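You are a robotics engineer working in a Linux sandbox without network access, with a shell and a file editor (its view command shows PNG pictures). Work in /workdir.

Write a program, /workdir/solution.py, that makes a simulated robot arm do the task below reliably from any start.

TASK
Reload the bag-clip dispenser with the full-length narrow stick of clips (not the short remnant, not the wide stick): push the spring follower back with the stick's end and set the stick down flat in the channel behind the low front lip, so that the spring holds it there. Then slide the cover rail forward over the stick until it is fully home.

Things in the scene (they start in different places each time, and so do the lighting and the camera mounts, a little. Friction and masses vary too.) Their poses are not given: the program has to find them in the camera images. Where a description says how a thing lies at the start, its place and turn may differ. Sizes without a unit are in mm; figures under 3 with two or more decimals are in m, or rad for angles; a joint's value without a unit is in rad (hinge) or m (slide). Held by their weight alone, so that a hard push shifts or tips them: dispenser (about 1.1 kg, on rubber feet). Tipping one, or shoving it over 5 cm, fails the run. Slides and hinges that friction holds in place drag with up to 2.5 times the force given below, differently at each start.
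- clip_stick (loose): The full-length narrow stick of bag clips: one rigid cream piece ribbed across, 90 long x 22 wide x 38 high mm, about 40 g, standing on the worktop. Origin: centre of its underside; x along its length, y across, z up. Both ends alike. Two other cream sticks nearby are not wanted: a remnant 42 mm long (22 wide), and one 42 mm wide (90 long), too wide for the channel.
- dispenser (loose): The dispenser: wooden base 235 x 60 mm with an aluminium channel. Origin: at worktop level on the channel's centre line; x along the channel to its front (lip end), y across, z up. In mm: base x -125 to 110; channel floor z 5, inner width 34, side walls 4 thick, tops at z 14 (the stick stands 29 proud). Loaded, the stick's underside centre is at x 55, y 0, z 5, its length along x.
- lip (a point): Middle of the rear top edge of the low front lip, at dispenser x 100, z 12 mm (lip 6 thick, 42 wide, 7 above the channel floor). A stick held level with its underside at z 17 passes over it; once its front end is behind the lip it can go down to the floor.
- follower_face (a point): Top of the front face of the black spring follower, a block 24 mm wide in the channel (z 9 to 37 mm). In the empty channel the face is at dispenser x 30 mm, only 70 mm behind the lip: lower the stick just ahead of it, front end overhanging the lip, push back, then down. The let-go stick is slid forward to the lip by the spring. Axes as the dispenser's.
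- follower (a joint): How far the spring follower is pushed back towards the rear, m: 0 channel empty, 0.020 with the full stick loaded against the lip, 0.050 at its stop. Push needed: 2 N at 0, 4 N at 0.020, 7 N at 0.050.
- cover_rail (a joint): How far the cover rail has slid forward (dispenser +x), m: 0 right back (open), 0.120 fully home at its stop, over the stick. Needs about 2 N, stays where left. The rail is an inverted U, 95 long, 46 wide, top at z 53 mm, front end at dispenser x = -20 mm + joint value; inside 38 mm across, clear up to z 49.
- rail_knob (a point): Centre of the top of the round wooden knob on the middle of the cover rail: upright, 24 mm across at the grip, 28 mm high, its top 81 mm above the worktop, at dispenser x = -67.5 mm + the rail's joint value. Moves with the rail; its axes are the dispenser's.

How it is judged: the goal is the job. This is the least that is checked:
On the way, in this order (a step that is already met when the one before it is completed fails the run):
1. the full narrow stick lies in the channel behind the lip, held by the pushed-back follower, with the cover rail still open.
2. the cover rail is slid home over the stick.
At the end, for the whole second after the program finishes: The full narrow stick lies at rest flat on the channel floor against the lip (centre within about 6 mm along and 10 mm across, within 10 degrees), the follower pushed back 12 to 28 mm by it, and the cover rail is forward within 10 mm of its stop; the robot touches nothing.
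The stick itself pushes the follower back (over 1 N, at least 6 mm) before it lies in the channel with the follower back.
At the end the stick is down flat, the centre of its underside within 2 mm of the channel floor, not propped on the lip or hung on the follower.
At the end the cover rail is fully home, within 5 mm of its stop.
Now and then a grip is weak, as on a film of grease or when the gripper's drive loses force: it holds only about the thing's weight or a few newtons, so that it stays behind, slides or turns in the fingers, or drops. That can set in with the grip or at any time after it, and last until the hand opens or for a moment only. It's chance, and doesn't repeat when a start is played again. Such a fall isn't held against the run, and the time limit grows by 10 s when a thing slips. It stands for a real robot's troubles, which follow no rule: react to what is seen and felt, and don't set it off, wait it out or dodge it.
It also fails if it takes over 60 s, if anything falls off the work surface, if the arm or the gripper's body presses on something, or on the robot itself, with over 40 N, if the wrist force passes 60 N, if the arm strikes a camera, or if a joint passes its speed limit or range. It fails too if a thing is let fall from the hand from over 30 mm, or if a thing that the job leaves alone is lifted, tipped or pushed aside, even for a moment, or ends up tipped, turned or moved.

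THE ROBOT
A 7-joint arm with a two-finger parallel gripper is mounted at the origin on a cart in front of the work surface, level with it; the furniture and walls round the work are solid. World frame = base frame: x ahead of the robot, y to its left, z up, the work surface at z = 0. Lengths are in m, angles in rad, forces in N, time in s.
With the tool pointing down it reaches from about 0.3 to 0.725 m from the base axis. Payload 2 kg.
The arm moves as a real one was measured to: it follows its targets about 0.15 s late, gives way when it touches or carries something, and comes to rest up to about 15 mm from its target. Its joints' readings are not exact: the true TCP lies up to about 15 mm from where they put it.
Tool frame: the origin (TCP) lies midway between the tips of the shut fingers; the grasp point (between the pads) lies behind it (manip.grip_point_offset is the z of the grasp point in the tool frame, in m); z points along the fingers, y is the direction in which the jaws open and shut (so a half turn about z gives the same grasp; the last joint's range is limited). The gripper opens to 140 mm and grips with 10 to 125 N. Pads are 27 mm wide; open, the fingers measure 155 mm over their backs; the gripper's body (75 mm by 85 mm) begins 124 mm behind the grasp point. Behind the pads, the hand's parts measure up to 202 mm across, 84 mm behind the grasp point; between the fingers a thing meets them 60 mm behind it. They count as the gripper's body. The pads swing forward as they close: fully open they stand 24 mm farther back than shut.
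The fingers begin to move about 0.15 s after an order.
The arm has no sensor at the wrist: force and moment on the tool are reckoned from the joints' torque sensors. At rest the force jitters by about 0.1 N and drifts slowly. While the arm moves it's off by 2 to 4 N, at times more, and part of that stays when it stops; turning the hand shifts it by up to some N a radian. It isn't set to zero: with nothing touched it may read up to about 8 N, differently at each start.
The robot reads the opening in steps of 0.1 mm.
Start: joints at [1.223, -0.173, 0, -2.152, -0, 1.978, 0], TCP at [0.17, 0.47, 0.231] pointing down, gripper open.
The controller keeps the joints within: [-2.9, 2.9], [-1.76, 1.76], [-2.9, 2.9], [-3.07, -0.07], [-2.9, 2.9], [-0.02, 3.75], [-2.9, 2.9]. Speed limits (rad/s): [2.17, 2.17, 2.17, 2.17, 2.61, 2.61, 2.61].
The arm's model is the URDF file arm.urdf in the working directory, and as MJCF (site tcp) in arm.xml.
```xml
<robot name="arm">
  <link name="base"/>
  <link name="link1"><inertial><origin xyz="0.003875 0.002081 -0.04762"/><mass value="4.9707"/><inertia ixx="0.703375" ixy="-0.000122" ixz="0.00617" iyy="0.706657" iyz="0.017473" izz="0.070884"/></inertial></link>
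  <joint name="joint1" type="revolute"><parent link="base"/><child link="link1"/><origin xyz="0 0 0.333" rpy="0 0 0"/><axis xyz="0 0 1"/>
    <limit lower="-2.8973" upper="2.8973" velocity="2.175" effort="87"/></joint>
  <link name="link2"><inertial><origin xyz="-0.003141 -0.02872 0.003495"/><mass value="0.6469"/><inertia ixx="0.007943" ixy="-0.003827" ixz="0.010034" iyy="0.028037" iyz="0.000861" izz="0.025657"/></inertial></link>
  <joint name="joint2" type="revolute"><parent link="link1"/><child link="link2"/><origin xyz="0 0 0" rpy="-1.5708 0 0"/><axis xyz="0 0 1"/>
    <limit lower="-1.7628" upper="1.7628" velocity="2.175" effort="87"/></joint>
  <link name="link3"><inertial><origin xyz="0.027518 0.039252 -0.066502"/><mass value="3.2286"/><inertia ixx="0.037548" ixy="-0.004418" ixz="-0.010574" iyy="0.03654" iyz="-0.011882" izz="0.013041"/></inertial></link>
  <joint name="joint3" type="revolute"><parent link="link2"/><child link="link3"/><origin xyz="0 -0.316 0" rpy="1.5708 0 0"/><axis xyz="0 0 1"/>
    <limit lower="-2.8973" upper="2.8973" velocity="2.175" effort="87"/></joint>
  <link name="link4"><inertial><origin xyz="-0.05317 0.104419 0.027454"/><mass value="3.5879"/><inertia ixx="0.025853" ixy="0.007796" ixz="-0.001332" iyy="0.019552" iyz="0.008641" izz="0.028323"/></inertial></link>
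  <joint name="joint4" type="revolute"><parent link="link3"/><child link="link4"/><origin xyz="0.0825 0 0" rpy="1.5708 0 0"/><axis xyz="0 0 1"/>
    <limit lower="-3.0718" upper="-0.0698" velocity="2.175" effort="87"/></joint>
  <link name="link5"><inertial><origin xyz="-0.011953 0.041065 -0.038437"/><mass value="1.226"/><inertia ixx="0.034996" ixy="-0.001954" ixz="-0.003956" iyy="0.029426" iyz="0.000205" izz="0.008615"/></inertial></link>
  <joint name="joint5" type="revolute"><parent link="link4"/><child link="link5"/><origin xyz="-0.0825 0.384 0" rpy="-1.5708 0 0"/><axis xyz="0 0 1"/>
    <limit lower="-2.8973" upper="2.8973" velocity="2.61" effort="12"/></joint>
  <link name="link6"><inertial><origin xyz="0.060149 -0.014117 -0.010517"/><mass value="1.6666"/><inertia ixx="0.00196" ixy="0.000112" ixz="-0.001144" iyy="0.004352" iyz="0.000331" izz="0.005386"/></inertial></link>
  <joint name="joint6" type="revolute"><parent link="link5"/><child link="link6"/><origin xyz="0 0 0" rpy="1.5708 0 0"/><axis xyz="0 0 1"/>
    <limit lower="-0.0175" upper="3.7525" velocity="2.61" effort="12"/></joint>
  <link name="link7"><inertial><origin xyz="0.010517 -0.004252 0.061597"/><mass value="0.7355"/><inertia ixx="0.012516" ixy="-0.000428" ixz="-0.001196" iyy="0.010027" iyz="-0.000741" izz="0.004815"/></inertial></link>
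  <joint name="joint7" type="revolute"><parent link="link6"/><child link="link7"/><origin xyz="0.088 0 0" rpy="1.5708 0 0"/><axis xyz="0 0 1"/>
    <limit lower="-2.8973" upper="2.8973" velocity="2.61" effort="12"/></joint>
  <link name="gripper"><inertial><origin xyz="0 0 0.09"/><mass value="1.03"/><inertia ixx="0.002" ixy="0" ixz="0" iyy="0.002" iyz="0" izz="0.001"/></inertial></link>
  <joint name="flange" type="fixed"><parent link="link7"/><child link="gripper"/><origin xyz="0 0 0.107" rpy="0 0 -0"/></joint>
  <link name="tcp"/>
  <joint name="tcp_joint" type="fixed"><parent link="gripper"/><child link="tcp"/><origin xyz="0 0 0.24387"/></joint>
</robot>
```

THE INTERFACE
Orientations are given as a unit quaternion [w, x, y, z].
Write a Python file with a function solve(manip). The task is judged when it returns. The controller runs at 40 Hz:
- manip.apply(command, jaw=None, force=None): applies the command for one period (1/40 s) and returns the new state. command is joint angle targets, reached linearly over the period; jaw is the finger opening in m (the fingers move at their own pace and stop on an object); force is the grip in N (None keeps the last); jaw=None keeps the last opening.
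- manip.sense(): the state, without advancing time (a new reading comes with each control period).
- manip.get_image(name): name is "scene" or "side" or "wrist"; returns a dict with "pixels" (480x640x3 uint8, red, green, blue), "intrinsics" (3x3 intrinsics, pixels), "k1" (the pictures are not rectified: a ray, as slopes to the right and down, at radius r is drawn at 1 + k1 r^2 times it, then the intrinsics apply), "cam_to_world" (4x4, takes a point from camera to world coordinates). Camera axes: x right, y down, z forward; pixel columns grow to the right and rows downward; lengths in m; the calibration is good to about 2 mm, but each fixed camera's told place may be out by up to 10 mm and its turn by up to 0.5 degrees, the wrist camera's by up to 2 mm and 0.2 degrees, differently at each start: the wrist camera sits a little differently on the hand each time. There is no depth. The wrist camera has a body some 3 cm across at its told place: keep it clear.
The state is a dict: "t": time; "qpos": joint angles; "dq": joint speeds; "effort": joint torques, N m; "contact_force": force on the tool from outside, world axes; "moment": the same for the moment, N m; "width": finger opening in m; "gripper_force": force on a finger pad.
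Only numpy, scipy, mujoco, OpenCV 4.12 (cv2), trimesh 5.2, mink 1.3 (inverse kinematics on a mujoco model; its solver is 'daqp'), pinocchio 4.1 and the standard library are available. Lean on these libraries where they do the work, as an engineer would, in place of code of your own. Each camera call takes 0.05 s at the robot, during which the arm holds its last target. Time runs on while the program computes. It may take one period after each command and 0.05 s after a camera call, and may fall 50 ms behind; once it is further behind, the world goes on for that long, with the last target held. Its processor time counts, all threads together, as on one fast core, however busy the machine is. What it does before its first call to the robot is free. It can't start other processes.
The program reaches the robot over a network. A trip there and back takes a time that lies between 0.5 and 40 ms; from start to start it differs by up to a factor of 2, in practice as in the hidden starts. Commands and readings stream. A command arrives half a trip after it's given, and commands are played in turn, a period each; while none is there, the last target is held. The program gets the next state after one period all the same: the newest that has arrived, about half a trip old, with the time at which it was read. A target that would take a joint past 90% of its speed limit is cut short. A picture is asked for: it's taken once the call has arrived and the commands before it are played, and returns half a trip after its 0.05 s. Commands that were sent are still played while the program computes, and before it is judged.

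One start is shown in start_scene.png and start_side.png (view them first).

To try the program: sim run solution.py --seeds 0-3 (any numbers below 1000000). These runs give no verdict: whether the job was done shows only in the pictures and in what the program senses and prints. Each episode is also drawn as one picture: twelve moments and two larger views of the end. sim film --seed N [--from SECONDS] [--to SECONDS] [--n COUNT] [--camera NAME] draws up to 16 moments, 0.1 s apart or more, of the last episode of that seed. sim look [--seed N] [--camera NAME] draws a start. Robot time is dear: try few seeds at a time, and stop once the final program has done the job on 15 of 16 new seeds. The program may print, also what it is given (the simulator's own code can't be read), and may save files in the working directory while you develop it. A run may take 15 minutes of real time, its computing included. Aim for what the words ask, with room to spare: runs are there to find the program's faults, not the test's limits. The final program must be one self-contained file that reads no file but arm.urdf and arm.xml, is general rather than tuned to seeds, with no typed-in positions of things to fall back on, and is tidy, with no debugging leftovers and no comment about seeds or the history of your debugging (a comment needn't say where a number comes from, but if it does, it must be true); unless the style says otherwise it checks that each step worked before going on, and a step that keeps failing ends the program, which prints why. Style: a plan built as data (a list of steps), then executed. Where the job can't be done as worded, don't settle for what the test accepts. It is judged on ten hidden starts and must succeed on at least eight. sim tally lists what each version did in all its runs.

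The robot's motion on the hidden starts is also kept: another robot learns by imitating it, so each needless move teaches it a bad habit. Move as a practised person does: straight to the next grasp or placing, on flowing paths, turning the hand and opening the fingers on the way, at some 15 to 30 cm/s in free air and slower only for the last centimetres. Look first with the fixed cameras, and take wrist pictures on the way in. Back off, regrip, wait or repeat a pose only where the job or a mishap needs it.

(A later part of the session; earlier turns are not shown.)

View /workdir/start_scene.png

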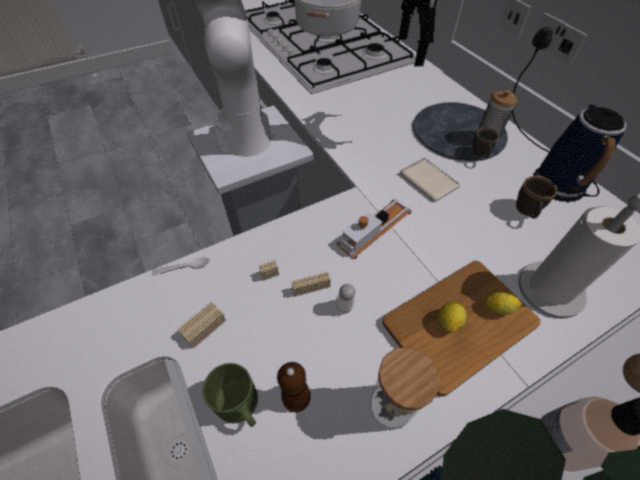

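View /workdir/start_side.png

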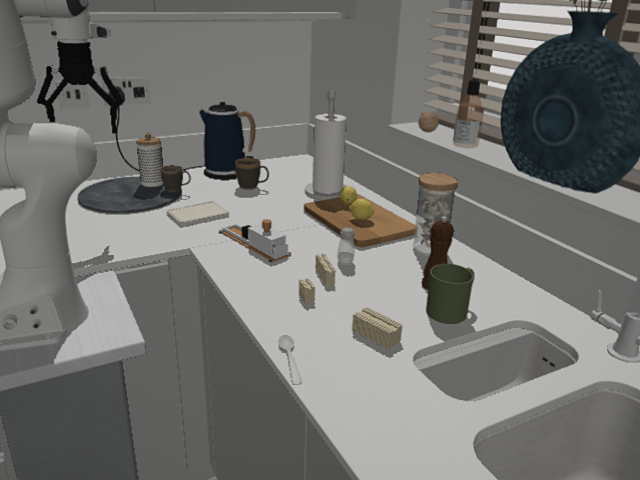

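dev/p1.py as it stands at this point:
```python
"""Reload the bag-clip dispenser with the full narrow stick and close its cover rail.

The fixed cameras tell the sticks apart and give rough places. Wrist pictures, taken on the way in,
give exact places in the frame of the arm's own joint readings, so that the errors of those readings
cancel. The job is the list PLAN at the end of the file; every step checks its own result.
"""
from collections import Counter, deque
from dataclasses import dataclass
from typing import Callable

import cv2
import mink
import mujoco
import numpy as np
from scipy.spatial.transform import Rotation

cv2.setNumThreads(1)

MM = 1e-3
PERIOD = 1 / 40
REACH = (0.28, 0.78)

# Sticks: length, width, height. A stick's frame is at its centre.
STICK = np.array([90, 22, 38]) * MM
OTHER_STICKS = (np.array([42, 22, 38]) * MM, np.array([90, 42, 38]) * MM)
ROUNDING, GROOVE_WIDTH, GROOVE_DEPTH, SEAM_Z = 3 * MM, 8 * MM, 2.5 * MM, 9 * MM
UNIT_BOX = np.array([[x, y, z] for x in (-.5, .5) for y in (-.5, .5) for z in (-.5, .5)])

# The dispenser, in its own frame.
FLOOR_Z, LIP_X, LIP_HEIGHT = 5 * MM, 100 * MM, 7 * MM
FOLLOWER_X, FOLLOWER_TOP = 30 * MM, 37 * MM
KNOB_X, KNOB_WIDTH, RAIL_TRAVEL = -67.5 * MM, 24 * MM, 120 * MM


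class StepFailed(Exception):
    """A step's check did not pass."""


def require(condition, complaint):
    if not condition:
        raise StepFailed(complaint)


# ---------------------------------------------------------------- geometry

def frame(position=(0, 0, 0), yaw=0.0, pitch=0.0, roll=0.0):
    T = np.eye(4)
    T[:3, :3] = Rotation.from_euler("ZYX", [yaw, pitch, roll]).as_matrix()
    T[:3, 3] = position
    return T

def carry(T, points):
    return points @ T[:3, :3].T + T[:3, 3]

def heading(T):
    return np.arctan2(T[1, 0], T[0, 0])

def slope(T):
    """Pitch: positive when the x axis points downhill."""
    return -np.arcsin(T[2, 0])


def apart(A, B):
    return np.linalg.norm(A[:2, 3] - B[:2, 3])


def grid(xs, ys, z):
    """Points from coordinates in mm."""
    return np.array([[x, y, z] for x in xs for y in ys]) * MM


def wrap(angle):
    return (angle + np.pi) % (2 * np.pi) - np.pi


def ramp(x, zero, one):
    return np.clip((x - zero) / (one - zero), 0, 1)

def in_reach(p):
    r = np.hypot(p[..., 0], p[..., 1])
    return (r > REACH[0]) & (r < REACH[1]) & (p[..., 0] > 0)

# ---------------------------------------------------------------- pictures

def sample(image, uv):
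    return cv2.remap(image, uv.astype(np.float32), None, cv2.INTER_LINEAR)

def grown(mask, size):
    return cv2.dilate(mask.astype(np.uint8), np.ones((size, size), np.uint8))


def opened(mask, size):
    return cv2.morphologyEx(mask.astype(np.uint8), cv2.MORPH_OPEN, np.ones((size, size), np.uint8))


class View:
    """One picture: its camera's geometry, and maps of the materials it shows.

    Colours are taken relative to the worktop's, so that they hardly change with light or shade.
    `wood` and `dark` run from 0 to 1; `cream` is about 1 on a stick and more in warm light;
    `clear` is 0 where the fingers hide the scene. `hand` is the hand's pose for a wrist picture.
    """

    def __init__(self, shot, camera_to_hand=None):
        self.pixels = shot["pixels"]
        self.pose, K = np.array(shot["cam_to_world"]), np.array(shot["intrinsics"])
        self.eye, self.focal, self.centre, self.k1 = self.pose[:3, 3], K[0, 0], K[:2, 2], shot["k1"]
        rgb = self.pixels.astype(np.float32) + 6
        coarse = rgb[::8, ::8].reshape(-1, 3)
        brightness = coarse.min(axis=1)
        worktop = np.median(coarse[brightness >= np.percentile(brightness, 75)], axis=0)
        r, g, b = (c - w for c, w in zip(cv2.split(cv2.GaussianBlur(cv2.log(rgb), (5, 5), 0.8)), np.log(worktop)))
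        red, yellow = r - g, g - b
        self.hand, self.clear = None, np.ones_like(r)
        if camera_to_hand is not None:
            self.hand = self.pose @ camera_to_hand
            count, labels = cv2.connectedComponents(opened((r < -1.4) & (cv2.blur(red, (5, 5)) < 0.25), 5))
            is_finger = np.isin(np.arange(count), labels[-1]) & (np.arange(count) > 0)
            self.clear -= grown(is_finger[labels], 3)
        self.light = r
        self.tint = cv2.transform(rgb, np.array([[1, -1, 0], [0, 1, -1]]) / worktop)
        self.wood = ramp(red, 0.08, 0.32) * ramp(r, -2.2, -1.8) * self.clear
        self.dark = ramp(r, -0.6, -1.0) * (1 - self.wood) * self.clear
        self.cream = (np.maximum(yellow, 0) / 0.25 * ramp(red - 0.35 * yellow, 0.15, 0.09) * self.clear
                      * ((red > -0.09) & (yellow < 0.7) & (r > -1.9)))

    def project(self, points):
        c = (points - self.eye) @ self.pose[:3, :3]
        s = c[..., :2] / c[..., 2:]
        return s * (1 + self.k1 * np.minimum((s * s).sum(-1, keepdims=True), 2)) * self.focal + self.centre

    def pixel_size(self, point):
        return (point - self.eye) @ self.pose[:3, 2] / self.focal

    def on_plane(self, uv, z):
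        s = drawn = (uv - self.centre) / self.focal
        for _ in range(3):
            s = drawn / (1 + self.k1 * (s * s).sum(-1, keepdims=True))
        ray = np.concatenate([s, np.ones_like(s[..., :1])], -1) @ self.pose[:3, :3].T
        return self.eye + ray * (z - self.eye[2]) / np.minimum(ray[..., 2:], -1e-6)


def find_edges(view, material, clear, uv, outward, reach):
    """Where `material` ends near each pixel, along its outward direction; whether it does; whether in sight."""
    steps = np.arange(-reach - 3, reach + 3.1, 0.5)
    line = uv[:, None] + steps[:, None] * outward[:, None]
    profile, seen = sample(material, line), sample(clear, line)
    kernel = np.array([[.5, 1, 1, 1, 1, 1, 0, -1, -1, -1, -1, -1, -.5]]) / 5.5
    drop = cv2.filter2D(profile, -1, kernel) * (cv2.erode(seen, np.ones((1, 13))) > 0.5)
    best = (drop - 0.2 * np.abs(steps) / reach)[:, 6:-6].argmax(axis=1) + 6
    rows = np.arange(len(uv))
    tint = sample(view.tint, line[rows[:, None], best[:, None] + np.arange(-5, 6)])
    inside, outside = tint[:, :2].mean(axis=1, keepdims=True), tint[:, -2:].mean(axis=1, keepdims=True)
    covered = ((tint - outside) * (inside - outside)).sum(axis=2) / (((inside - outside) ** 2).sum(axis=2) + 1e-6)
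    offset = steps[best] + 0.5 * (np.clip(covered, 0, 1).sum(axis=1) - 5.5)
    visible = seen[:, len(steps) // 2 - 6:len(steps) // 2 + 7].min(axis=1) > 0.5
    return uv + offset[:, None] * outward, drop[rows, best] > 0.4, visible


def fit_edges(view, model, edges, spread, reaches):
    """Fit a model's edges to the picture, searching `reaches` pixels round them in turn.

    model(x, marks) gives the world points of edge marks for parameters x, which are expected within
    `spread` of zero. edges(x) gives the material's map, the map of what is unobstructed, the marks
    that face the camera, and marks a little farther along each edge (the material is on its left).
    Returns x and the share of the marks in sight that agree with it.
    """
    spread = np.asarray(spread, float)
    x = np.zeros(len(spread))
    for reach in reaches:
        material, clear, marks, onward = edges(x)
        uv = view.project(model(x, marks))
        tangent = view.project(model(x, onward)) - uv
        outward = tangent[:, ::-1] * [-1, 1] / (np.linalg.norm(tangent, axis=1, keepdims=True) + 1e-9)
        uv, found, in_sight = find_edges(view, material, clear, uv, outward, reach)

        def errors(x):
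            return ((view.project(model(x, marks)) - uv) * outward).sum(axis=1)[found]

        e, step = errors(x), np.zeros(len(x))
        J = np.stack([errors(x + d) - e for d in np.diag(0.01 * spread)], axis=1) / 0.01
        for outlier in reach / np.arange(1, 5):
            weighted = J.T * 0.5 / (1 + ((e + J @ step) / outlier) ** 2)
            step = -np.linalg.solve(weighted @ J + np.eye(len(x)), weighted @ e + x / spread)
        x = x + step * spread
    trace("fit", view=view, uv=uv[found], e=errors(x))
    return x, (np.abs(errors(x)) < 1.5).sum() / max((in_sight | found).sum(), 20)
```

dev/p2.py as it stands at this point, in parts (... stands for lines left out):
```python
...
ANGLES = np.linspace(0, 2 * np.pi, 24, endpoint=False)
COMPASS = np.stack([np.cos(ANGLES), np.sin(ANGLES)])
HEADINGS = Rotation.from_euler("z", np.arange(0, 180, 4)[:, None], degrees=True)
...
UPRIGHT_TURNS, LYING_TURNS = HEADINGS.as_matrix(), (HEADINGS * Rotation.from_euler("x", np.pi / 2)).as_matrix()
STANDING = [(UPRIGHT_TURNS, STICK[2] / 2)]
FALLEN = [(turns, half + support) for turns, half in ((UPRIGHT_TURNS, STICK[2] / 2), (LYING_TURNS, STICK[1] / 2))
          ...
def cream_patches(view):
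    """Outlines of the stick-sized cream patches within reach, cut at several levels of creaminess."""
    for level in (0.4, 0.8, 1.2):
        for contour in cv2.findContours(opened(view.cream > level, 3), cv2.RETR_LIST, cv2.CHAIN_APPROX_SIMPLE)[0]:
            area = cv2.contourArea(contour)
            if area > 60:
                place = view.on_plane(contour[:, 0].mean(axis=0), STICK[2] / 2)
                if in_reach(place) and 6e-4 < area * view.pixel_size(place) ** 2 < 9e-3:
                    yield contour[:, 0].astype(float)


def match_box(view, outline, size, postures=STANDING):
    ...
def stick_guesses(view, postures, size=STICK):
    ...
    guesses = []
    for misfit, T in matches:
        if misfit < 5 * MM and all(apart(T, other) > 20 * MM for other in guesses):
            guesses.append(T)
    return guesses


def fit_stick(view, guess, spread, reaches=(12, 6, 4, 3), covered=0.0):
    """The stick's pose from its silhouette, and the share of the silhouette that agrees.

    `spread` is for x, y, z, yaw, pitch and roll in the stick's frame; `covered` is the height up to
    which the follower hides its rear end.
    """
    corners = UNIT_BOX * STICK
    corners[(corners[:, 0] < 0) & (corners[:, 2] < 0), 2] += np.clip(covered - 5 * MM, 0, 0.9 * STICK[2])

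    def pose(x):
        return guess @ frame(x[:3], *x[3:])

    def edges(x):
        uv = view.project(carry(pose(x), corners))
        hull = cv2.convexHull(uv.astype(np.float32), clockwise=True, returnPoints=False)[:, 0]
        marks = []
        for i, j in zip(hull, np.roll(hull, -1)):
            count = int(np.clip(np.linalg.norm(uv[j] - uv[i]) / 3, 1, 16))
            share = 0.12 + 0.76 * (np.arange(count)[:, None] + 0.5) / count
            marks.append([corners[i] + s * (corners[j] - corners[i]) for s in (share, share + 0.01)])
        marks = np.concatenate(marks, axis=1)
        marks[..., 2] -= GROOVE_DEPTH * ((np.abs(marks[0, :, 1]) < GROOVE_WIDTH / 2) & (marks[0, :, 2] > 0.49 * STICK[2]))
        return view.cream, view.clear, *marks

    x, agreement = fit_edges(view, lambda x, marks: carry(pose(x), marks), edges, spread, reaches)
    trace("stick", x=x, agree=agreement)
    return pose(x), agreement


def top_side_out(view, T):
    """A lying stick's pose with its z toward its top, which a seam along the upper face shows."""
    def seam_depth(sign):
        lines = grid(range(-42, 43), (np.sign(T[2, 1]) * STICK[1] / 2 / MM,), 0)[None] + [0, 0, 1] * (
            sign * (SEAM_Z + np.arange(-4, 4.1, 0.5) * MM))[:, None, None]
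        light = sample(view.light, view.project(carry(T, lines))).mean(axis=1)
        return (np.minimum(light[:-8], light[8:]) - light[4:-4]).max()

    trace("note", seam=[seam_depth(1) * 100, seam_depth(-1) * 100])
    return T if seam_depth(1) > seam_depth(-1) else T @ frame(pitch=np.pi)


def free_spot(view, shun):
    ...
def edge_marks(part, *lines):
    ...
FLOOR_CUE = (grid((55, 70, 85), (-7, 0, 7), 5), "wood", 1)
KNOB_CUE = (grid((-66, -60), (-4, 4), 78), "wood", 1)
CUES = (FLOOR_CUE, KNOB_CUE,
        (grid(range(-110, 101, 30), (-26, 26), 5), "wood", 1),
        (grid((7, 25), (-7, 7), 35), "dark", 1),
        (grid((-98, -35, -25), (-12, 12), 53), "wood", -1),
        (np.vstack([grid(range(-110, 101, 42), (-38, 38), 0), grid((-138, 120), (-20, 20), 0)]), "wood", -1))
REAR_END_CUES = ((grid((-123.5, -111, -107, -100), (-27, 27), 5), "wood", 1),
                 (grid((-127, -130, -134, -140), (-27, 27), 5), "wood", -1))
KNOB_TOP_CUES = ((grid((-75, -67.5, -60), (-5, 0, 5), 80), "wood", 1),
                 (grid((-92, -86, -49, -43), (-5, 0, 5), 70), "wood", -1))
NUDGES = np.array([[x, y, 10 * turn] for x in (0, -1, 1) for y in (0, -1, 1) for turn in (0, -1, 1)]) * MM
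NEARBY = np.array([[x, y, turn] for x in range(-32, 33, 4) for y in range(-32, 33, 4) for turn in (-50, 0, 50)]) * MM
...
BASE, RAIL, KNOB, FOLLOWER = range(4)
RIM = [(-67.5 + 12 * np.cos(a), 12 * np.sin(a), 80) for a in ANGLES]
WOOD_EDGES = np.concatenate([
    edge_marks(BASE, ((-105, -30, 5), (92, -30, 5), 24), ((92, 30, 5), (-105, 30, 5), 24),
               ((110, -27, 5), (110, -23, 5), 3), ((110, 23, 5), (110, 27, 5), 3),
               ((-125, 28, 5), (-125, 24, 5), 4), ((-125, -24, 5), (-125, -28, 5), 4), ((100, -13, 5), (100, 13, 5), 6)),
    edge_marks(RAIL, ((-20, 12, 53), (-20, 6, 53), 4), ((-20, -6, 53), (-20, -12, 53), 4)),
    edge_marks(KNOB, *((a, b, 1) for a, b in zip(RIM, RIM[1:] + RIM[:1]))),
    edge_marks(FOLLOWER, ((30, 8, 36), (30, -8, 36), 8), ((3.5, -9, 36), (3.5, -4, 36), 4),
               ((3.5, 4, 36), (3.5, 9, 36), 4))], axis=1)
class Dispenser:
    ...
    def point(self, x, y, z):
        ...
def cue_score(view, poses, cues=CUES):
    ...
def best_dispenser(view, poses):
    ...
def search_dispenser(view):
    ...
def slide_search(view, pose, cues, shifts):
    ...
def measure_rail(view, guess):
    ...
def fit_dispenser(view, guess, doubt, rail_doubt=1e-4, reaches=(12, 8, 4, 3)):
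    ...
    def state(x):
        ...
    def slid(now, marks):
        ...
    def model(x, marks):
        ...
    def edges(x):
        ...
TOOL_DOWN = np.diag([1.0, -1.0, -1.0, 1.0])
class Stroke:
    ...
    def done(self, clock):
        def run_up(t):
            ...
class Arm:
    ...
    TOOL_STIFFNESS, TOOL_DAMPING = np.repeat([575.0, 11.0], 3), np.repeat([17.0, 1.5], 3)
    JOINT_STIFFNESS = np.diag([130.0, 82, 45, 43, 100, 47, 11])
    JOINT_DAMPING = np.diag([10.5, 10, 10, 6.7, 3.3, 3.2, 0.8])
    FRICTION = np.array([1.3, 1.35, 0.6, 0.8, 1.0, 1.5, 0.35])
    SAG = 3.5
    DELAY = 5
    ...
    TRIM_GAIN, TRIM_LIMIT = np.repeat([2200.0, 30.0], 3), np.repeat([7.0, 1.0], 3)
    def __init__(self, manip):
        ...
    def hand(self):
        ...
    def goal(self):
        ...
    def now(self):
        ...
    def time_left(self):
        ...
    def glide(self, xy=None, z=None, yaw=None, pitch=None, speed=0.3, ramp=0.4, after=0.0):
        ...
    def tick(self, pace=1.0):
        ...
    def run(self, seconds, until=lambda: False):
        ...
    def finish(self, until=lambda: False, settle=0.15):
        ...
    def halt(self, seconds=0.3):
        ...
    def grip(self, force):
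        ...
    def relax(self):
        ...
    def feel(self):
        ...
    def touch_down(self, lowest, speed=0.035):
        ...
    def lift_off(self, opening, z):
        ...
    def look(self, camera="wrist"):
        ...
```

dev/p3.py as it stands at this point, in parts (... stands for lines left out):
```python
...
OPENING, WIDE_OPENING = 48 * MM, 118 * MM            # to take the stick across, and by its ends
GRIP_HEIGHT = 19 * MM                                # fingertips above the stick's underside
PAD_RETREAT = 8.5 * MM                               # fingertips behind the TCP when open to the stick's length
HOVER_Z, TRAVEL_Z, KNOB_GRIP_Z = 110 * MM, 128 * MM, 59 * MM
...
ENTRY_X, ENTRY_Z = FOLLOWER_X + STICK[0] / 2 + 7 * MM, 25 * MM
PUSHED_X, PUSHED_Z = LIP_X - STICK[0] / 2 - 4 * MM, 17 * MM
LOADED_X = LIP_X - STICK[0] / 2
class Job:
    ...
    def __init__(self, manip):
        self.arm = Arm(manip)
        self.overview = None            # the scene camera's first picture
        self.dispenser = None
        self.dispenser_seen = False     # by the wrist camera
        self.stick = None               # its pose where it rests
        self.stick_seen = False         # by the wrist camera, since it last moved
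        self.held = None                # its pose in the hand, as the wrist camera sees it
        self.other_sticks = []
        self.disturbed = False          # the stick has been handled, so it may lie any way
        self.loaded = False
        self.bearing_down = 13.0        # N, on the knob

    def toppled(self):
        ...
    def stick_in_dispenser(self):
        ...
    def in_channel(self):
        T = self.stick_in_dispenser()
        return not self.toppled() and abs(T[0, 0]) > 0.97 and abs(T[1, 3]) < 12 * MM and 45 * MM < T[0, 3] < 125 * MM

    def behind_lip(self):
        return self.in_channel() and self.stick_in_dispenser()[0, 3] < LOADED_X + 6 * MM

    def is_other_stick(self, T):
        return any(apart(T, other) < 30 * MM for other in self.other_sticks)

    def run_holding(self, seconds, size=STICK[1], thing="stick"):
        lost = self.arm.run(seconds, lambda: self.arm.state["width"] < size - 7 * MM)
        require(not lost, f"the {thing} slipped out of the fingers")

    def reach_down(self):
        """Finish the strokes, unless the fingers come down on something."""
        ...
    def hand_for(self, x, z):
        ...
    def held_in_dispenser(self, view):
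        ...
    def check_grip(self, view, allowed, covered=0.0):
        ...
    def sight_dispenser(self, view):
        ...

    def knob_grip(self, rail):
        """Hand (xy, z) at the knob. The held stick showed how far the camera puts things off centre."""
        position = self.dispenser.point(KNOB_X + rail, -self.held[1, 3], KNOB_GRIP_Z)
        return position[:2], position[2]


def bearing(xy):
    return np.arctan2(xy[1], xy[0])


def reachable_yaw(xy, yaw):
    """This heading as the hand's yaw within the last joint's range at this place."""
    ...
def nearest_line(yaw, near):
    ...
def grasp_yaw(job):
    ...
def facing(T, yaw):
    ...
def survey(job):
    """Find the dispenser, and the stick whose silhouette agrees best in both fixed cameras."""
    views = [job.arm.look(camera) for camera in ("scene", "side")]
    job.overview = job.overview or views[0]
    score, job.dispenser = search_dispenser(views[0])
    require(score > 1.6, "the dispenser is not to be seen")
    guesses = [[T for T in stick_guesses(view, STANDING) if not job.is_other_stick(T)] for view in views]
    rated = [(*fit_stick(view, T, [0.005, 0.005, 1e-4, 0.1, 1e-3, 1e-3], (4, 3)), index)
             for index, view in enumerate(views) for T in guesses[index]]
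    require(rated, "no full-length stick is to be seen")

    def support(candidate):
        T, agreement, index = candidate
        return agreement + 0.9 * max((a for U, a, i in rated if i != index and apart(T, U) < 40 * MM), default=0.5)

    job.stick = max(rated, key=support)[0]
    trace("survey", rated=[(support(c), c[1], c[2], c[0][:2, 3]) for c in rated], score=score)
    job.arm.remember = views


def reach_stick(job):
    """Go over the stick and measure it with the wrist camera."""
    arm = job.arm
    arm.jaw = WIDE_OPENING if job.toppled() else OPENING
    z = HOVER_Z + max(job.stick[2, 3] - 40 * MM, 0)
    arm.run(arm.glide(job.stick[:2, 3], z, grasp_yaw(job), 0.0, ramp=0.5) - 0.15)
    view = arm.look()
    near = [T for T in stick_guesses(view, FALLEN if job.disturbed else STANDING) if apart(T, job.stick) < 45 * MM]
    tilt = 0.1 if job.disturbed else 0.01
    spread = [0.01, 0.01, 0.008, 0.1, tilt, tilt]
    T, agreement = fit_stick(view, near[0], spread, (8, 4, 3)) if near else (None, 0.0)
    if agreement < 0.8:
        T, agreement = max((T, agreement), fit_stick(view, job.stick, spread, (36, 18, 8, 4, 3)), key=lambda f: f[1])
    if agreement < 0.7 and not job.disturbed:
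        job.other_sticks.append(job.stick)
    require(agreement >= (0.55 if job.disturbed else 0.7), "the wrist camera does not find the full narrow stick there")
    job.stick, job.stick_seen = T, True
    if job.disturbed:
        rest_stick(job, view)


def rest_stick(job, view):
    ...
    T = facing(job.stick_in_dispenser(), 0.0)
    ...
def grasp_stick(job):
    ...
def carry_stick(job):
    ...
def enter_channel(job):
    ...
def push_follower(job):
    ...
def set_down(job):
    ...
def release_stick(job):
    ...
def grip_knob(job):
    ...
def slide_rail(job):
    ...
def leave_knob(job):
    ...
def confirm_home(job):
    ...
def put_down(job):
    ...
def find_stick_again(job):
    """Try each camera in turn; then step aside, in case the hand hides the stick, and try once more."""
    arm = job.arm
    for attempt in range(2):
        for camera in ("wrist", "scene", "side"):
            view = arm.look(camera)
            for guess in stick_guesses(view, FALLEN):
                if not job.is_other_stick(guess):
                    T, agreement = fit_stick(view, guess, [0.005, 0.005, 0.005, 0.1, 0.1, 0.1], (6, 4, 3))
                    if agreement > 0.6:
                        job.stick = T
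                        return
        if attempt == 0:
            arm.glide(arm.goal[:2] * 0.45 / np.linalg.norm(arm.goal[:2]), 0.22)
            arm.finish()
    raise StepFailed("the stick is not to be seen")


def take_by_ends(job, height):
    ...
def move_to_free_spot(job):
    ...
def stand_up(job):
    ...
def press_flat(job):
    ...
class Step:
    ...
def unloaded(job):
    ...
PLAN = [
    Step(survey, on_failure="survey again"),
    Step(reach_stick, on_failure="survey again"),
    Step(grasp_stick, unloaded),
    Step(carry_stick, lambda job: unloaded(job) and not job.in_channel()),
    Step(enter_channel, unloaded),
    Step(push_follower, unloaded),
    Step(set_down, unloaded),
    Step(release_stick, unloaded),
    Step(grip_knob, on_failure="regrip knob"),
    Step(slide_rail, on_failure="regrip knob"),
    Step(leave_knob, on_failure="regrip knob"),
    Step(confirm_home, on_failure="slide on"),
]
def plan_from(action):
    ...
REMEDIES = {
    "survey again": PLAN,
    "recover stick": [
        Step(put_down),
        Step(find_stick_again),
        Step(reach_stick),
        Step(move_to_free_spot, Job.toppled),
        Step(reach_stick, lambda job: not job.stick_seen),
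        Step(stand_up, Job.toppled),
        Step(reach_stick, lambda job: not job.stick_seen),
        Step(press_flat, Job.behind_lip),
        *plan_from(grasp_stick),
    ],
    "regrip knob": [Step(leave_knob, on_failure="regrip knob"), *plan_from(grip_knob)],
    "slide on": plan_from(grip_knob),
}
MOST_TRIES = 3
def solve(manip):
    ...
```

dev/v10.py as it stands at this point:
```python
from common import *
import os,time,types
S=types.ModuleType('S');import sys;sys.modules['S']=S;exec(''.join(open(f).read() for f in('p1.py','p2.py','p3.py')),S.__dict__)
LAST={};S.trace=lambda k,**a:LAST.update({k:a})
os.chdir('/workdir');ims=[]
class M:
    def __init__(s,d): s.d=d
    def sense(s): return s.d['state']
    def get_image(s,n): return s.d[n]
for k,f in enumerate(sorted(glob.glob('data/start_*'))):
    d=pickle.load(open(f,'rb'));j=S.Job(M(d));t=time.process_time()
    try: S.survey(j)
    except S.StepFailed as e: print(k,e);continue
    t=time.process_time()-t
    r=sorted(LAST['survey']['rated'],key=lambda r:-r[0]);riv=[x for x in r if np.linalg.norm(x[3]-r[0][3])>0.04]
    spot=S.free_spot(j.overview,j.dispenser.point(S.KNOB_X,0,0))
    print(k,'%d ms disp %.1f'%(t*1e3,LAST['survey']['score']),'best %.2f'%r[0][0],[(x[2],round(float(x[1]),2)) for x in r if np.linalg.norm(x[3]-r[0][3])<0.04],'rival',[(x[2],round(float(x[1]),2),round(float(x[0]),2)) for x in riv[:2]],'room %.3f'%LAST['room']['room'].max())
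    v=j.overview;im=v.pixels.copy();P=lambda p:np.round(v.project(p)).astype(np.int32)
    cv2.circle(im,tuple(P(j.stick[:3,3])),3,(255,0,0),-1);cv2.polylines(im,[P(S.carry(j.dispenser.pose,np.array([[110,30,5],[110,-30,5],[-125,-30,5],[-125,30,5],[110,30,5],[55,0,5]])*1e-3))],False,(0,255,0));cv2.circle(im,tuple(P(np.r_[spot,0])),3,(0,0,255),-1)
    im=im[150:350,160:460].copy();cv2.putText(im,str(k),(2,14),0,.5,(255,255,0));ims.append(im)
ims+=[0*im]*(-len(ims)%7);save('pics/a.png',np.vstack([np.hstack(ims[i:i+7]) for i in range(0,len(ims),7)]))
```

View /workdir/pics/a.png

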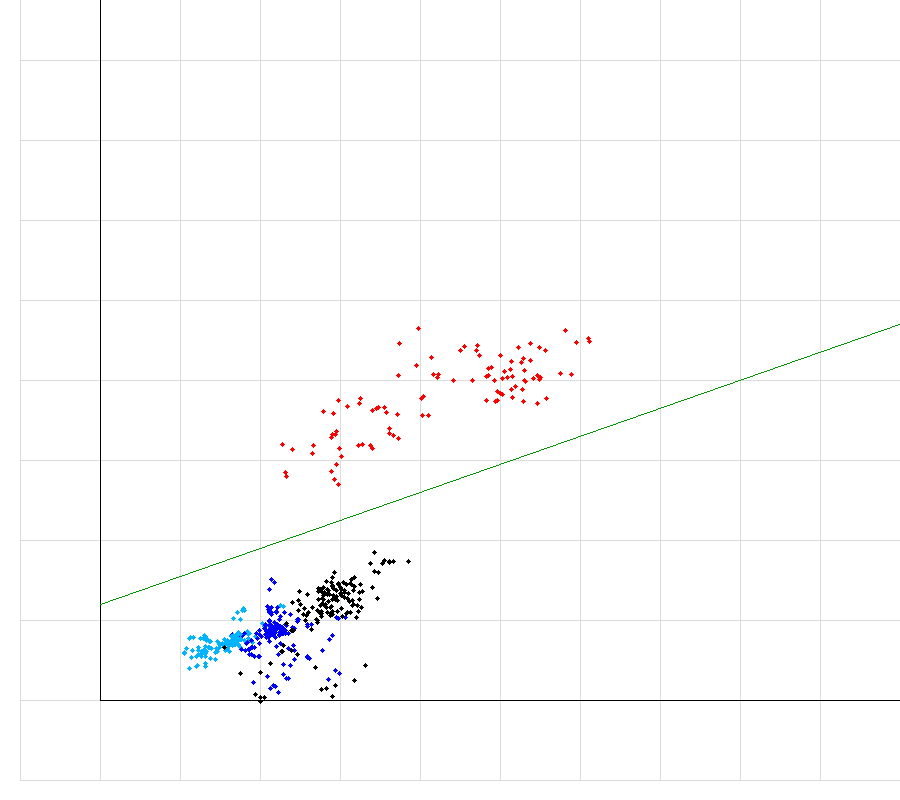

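```bash
cd /workdir/dev; python - <<'E'
s=open('p1.py').read()
s=s.replace("drop[rows, best] > 0.4","drop[rows, best] > 0.22").replace("drop - 0.2 * np.abs(steps) / reach","drop - 0.15 * np.abs(steps) / reach")
open('p1.py','w').write(s)
s=open('p2.py').read()
s=s.replace("(0.4, 0.8, 1.2)","(0.2, 0.45, 0.8, 1.2)")
s=s.replace("covered=0.0):\n    \"\"\"The stick's pose from","covered=0.0, size=STICK):\n    \"\"\"The stick's pose from").replace("    corners = UNIT_BOX * STICK\n","    corners = UNIT_BOX * size\n")
s=s.replace("def top_side_out",'''def rate_sticks(view):
    """Pose of each standing stick, and by how much the wanted size explains it better than the others."""
    fits = [(size is STICK, *fit_stick(view, T, [0.005, 0.005, 1e-4, 0.1, 1e-3, 1e-3], (4, 3), size=size))
            for size in (STICK, *OTHER_STICKS) for T in stick_guesses(view, STANDING, size)]
    rated = []
    for wanted, T, agreement in sorted(fits, key=lambda fit: -fit[2]):
        if agreement > 0.5 and all(apart(T, other) > 25 * MM for other, _ in rated):
            rival = max((a for w, U, a in fits if w != wanted and apart(T, U) < 25 * MM), default=0.5)
            rated.append((T, agreement - rival if wanted else rival - agreement))
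    return rated


def top_side_out''')
open('p2.py','w').write(s)
s=open('p3.py').read()
a=s.index("    guesses = [[T for");b=s.index("def reach_stick")
s=s[:a]+'''    rated = [stick for view in views for stick in rate_sticks(view)]
    wanted = [T for T, merit in rated if merit > 0 and not job.is_other_stick(T)]
    require(wanted, "the full narrow stick is not to be seen")
    job.stick = max(wanted, key=lambda T: sum(merit for U, merit in rated if apart(T, U) < 40 * MM))
    job.sticks_left_alone = [T for T, _ in rated if apart(T, job.stick) > 40 * MM]
    trace("survey", rated=rated, score=score)


'''+s[b:]
s=s.replace("        self.other_sticks = []\n","        self.other_sticks = []          # places of the sticks that are to be left alone\n        self.ruled_out = []             # places where the wrist camera found some other stick\n")
s=s.replace('''    def is_other_stick(self, T):
        return any(apart(T, other) < 30 * MM for other in self.other_sticks)

''','').replace("merit > 0 and not job.is_other_stick(T)","merit > -0.1 and not is_among(T, job.ruled_out)").replace("job.sticks_left_alone","job.other_sticks").replace("job.other_sticks.append(job.stick)","job.ruled_out.append(job.stick)").replace("if not job.is_other_stick(guess)","if not is_among(guess, job.other_sticks)")
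s=s.replace("def bearing(xy):","def is_among(T, places):\n    return any(apart(T, place) < 30 * MM for place in places)\n\n\ndef bearing(xy):")
open('p3.py','w').write(s)
s=open('v10.py').read()
a=s.index("    r=sorted(");b=s.index("    v=j.overview")
s=s[:a]+'''    r=LAST['survey']['rated'];spot=S.free_spot(j.overview,j.dispenser.point(S.KNOB_X,0,0))
    print(k,'%d ms'%(t*1e3),['%.2f'%m for T,m in r if S.apart(T,j.stick)<.04],['%.2f'%m for T,m in r if S.apart(T,j.stick)>=.04])
'''+s[b:]
open('v10.py','w').write(s)
E
OMP_NUM_THREADS=1 python v10.py
```

View /workdir/pics/a.png

```text
0 99 ms ['0.71', '0.56'] ['-0.50', '-0.39', '-0.50', '-0.43']
1 83 ms ['0.45', '0.52'] ['-0.50', '-0.39', '-0.50', '-0.50']
2 72 ms ['0.64'] ['-0.55', '-0.45', '-0.50']
3 78 ms ['0.50', '0.47'] ['-0.50', '-0.69', '-0.50', '-0.50']
4 105 ms ['0.68', '0.69'] ['-0.50', '-0.74', '-0.39', '-0.50']
5 94 ms ['0.56', '0.45'] ['-0.50', '-0.39', '-0.50', '-0.53']
6 80 ms ['0.44'] ['-0.50', '-0.60', '-0.50']
7 80 ms ['0.27', '0.47'] ['-0.50', '-0.35', '-0.50', '-0.47']
8 74 ms ['0.50', '0.46'] ['-0.55', '-0.41', '-0.29', '-0.50', '-0.31']
9 74 ms ['0.67'] ['-0.65', '-0.40', '-0.50']
10 79 ms ['0.51', '0.71'] ['-0.03', '-0.33', '-0.50', '-0.50']
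11 87 ms ['0.45', '0.33'] ['-0.50', '-0.58', '-0.50', '-0.46']
12 76 ms ['0.67', '0.31'] ['-0.50', '-0.68', '-0.50', '-0.50']
13 69 ms ['0.78', '0.50'] ['-0.38', '-0.33', '-0.50', '-0.49']
14 81 ms ['0.65', '0.60'] ['-0.50', '-0.56', '-0.50', '-0.50']
15 99 ms ['0.42', '0.56'] ['-0.45', '-0.52', '-0.50', '-0.46']
16 75 ms ['0.70', '0.36'] ['-0.50', '-0.38', '-0.50', '-0.52']
17 84 ms ['0.71', '0.68'] ['-0.50', '-0.49', '-0.50', '-0.50']
18 70 ms ['0.62', '0.39'] ['-0.38', '-0.35', '-0.50', '-0.46']
19 75 ms ['0.63', '0.53'] ['-0.50', '-0.61', '-0.50', '-0.49']
20 72 ms ['0.48', '0.60'] ['-0.50', '-0.41', '-0.50', '-0.45']
21 74 ms ['0.61'] ['-0.55', '-0.45', '-0.50']
22 69 ms ['0.70', '0.47'] ['-0.50', '-0.35', '-0.50', '-0.51']
23 111 ms ['0.29', '0.47'] ['-0.11', '-0.40', '-0.50', '-0.36']
24 80 ms ['0.47', '0.51'] ['-0.50', '-0.59', '-0.50', '-0.47']
25 85 ms ['0.59', '0.36'] ['-0.50', '-0.40', '-0.50', '-0.50']
26 93 ms ['0.43', '0.71'] ['-0.50', '-0.33', '-0.50', '-0.50']
27 83 ms ['0.45', '0.64'] ['-0.76', '-0.45', '-0.50', '-0.45']
28 87 ms ['0.63', '0.50'] ['-0.69', '-0.45', '-0.08', '-0.50', '-0.45']
29 78 ms ['0.43', '0.42'] ['-0.48', '-0.45', '-0.50', '-0.45']
30 78 ms ['0.67', '0.50'] ['-0.50', '-0.50', '-0.50', '-0.50']
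31 80 ms ['0.47', '0.62'] ['-0.35', '-0.45', '-0.50', '-0.46']
32 87 ms ['0.44', '0.52'] ['-0.50', '-0.56', '-0.50', '-0.49']
33 68 ms ['0.69'] ['-0.50', '-0.59', '-0.04', '-0.50']
34 90 ms ['0.44', '0.82'] ['-0.50', '-0.08', '-0.50', '-0.43']
35 91 ms ['0.79', '0.49'] ['-0.50', '-0.59', '-0.50', '-0.45']
36 78 ms ['0.72', '0.56'] ['-0.50', '-0.36', '-0.50', '-0.52']
37 90 ms ['0.39', '0.52'] ['-0.50', '-0.35', '-0.50', '-0.50']
38 74 ms ['0.60', '0.51'] ['-0.29', '-0.35', '-0.50', '-0.51']
39 82 ms ['0.56', '0.56'] ['-0.50', '-0.36', '-0.50', '-0.48']
40 83 ms ['0.68'] ['-0.56', '-0.40', '-0.50', '-0.50']
41 111 ms ['0.44', '0.52'] ['-0.50', '-0.69', '-0.50', '-0.56']
42 108 ms ['0.69', '0.61'] ['-0.50', '-0.62', '-0.43', '-0.55']
43 120 ms ['0.59', '0.50'] ['-0.37', '-0.40', '-0.53', '-0.46']
44 125 ms ['0.53', '0.57'] ['-0.50', '-0.53', '-0.02', '-0.50', '-0.52']
45 120 ms ['0.26', '0.39'] ['-0.26', '-0.40', '-0.53', '-0.40']
46 122 ms ['0.68', '0.21'] ['-0.50', '-0.56', '-0.50', '-0.47']
47 110 ms ['0.74', '0.53'] ['-0.50', '-0.36', '-0.44', '-0.50']
48 106 ms ['0.69', '0.50'] ['-0.50', '-0.65', '-0.50', '-0.37']
49 106 ms ['0.44', '0.54'] ['-0.50', '-0.42', '-0.50', '-0.53']
```

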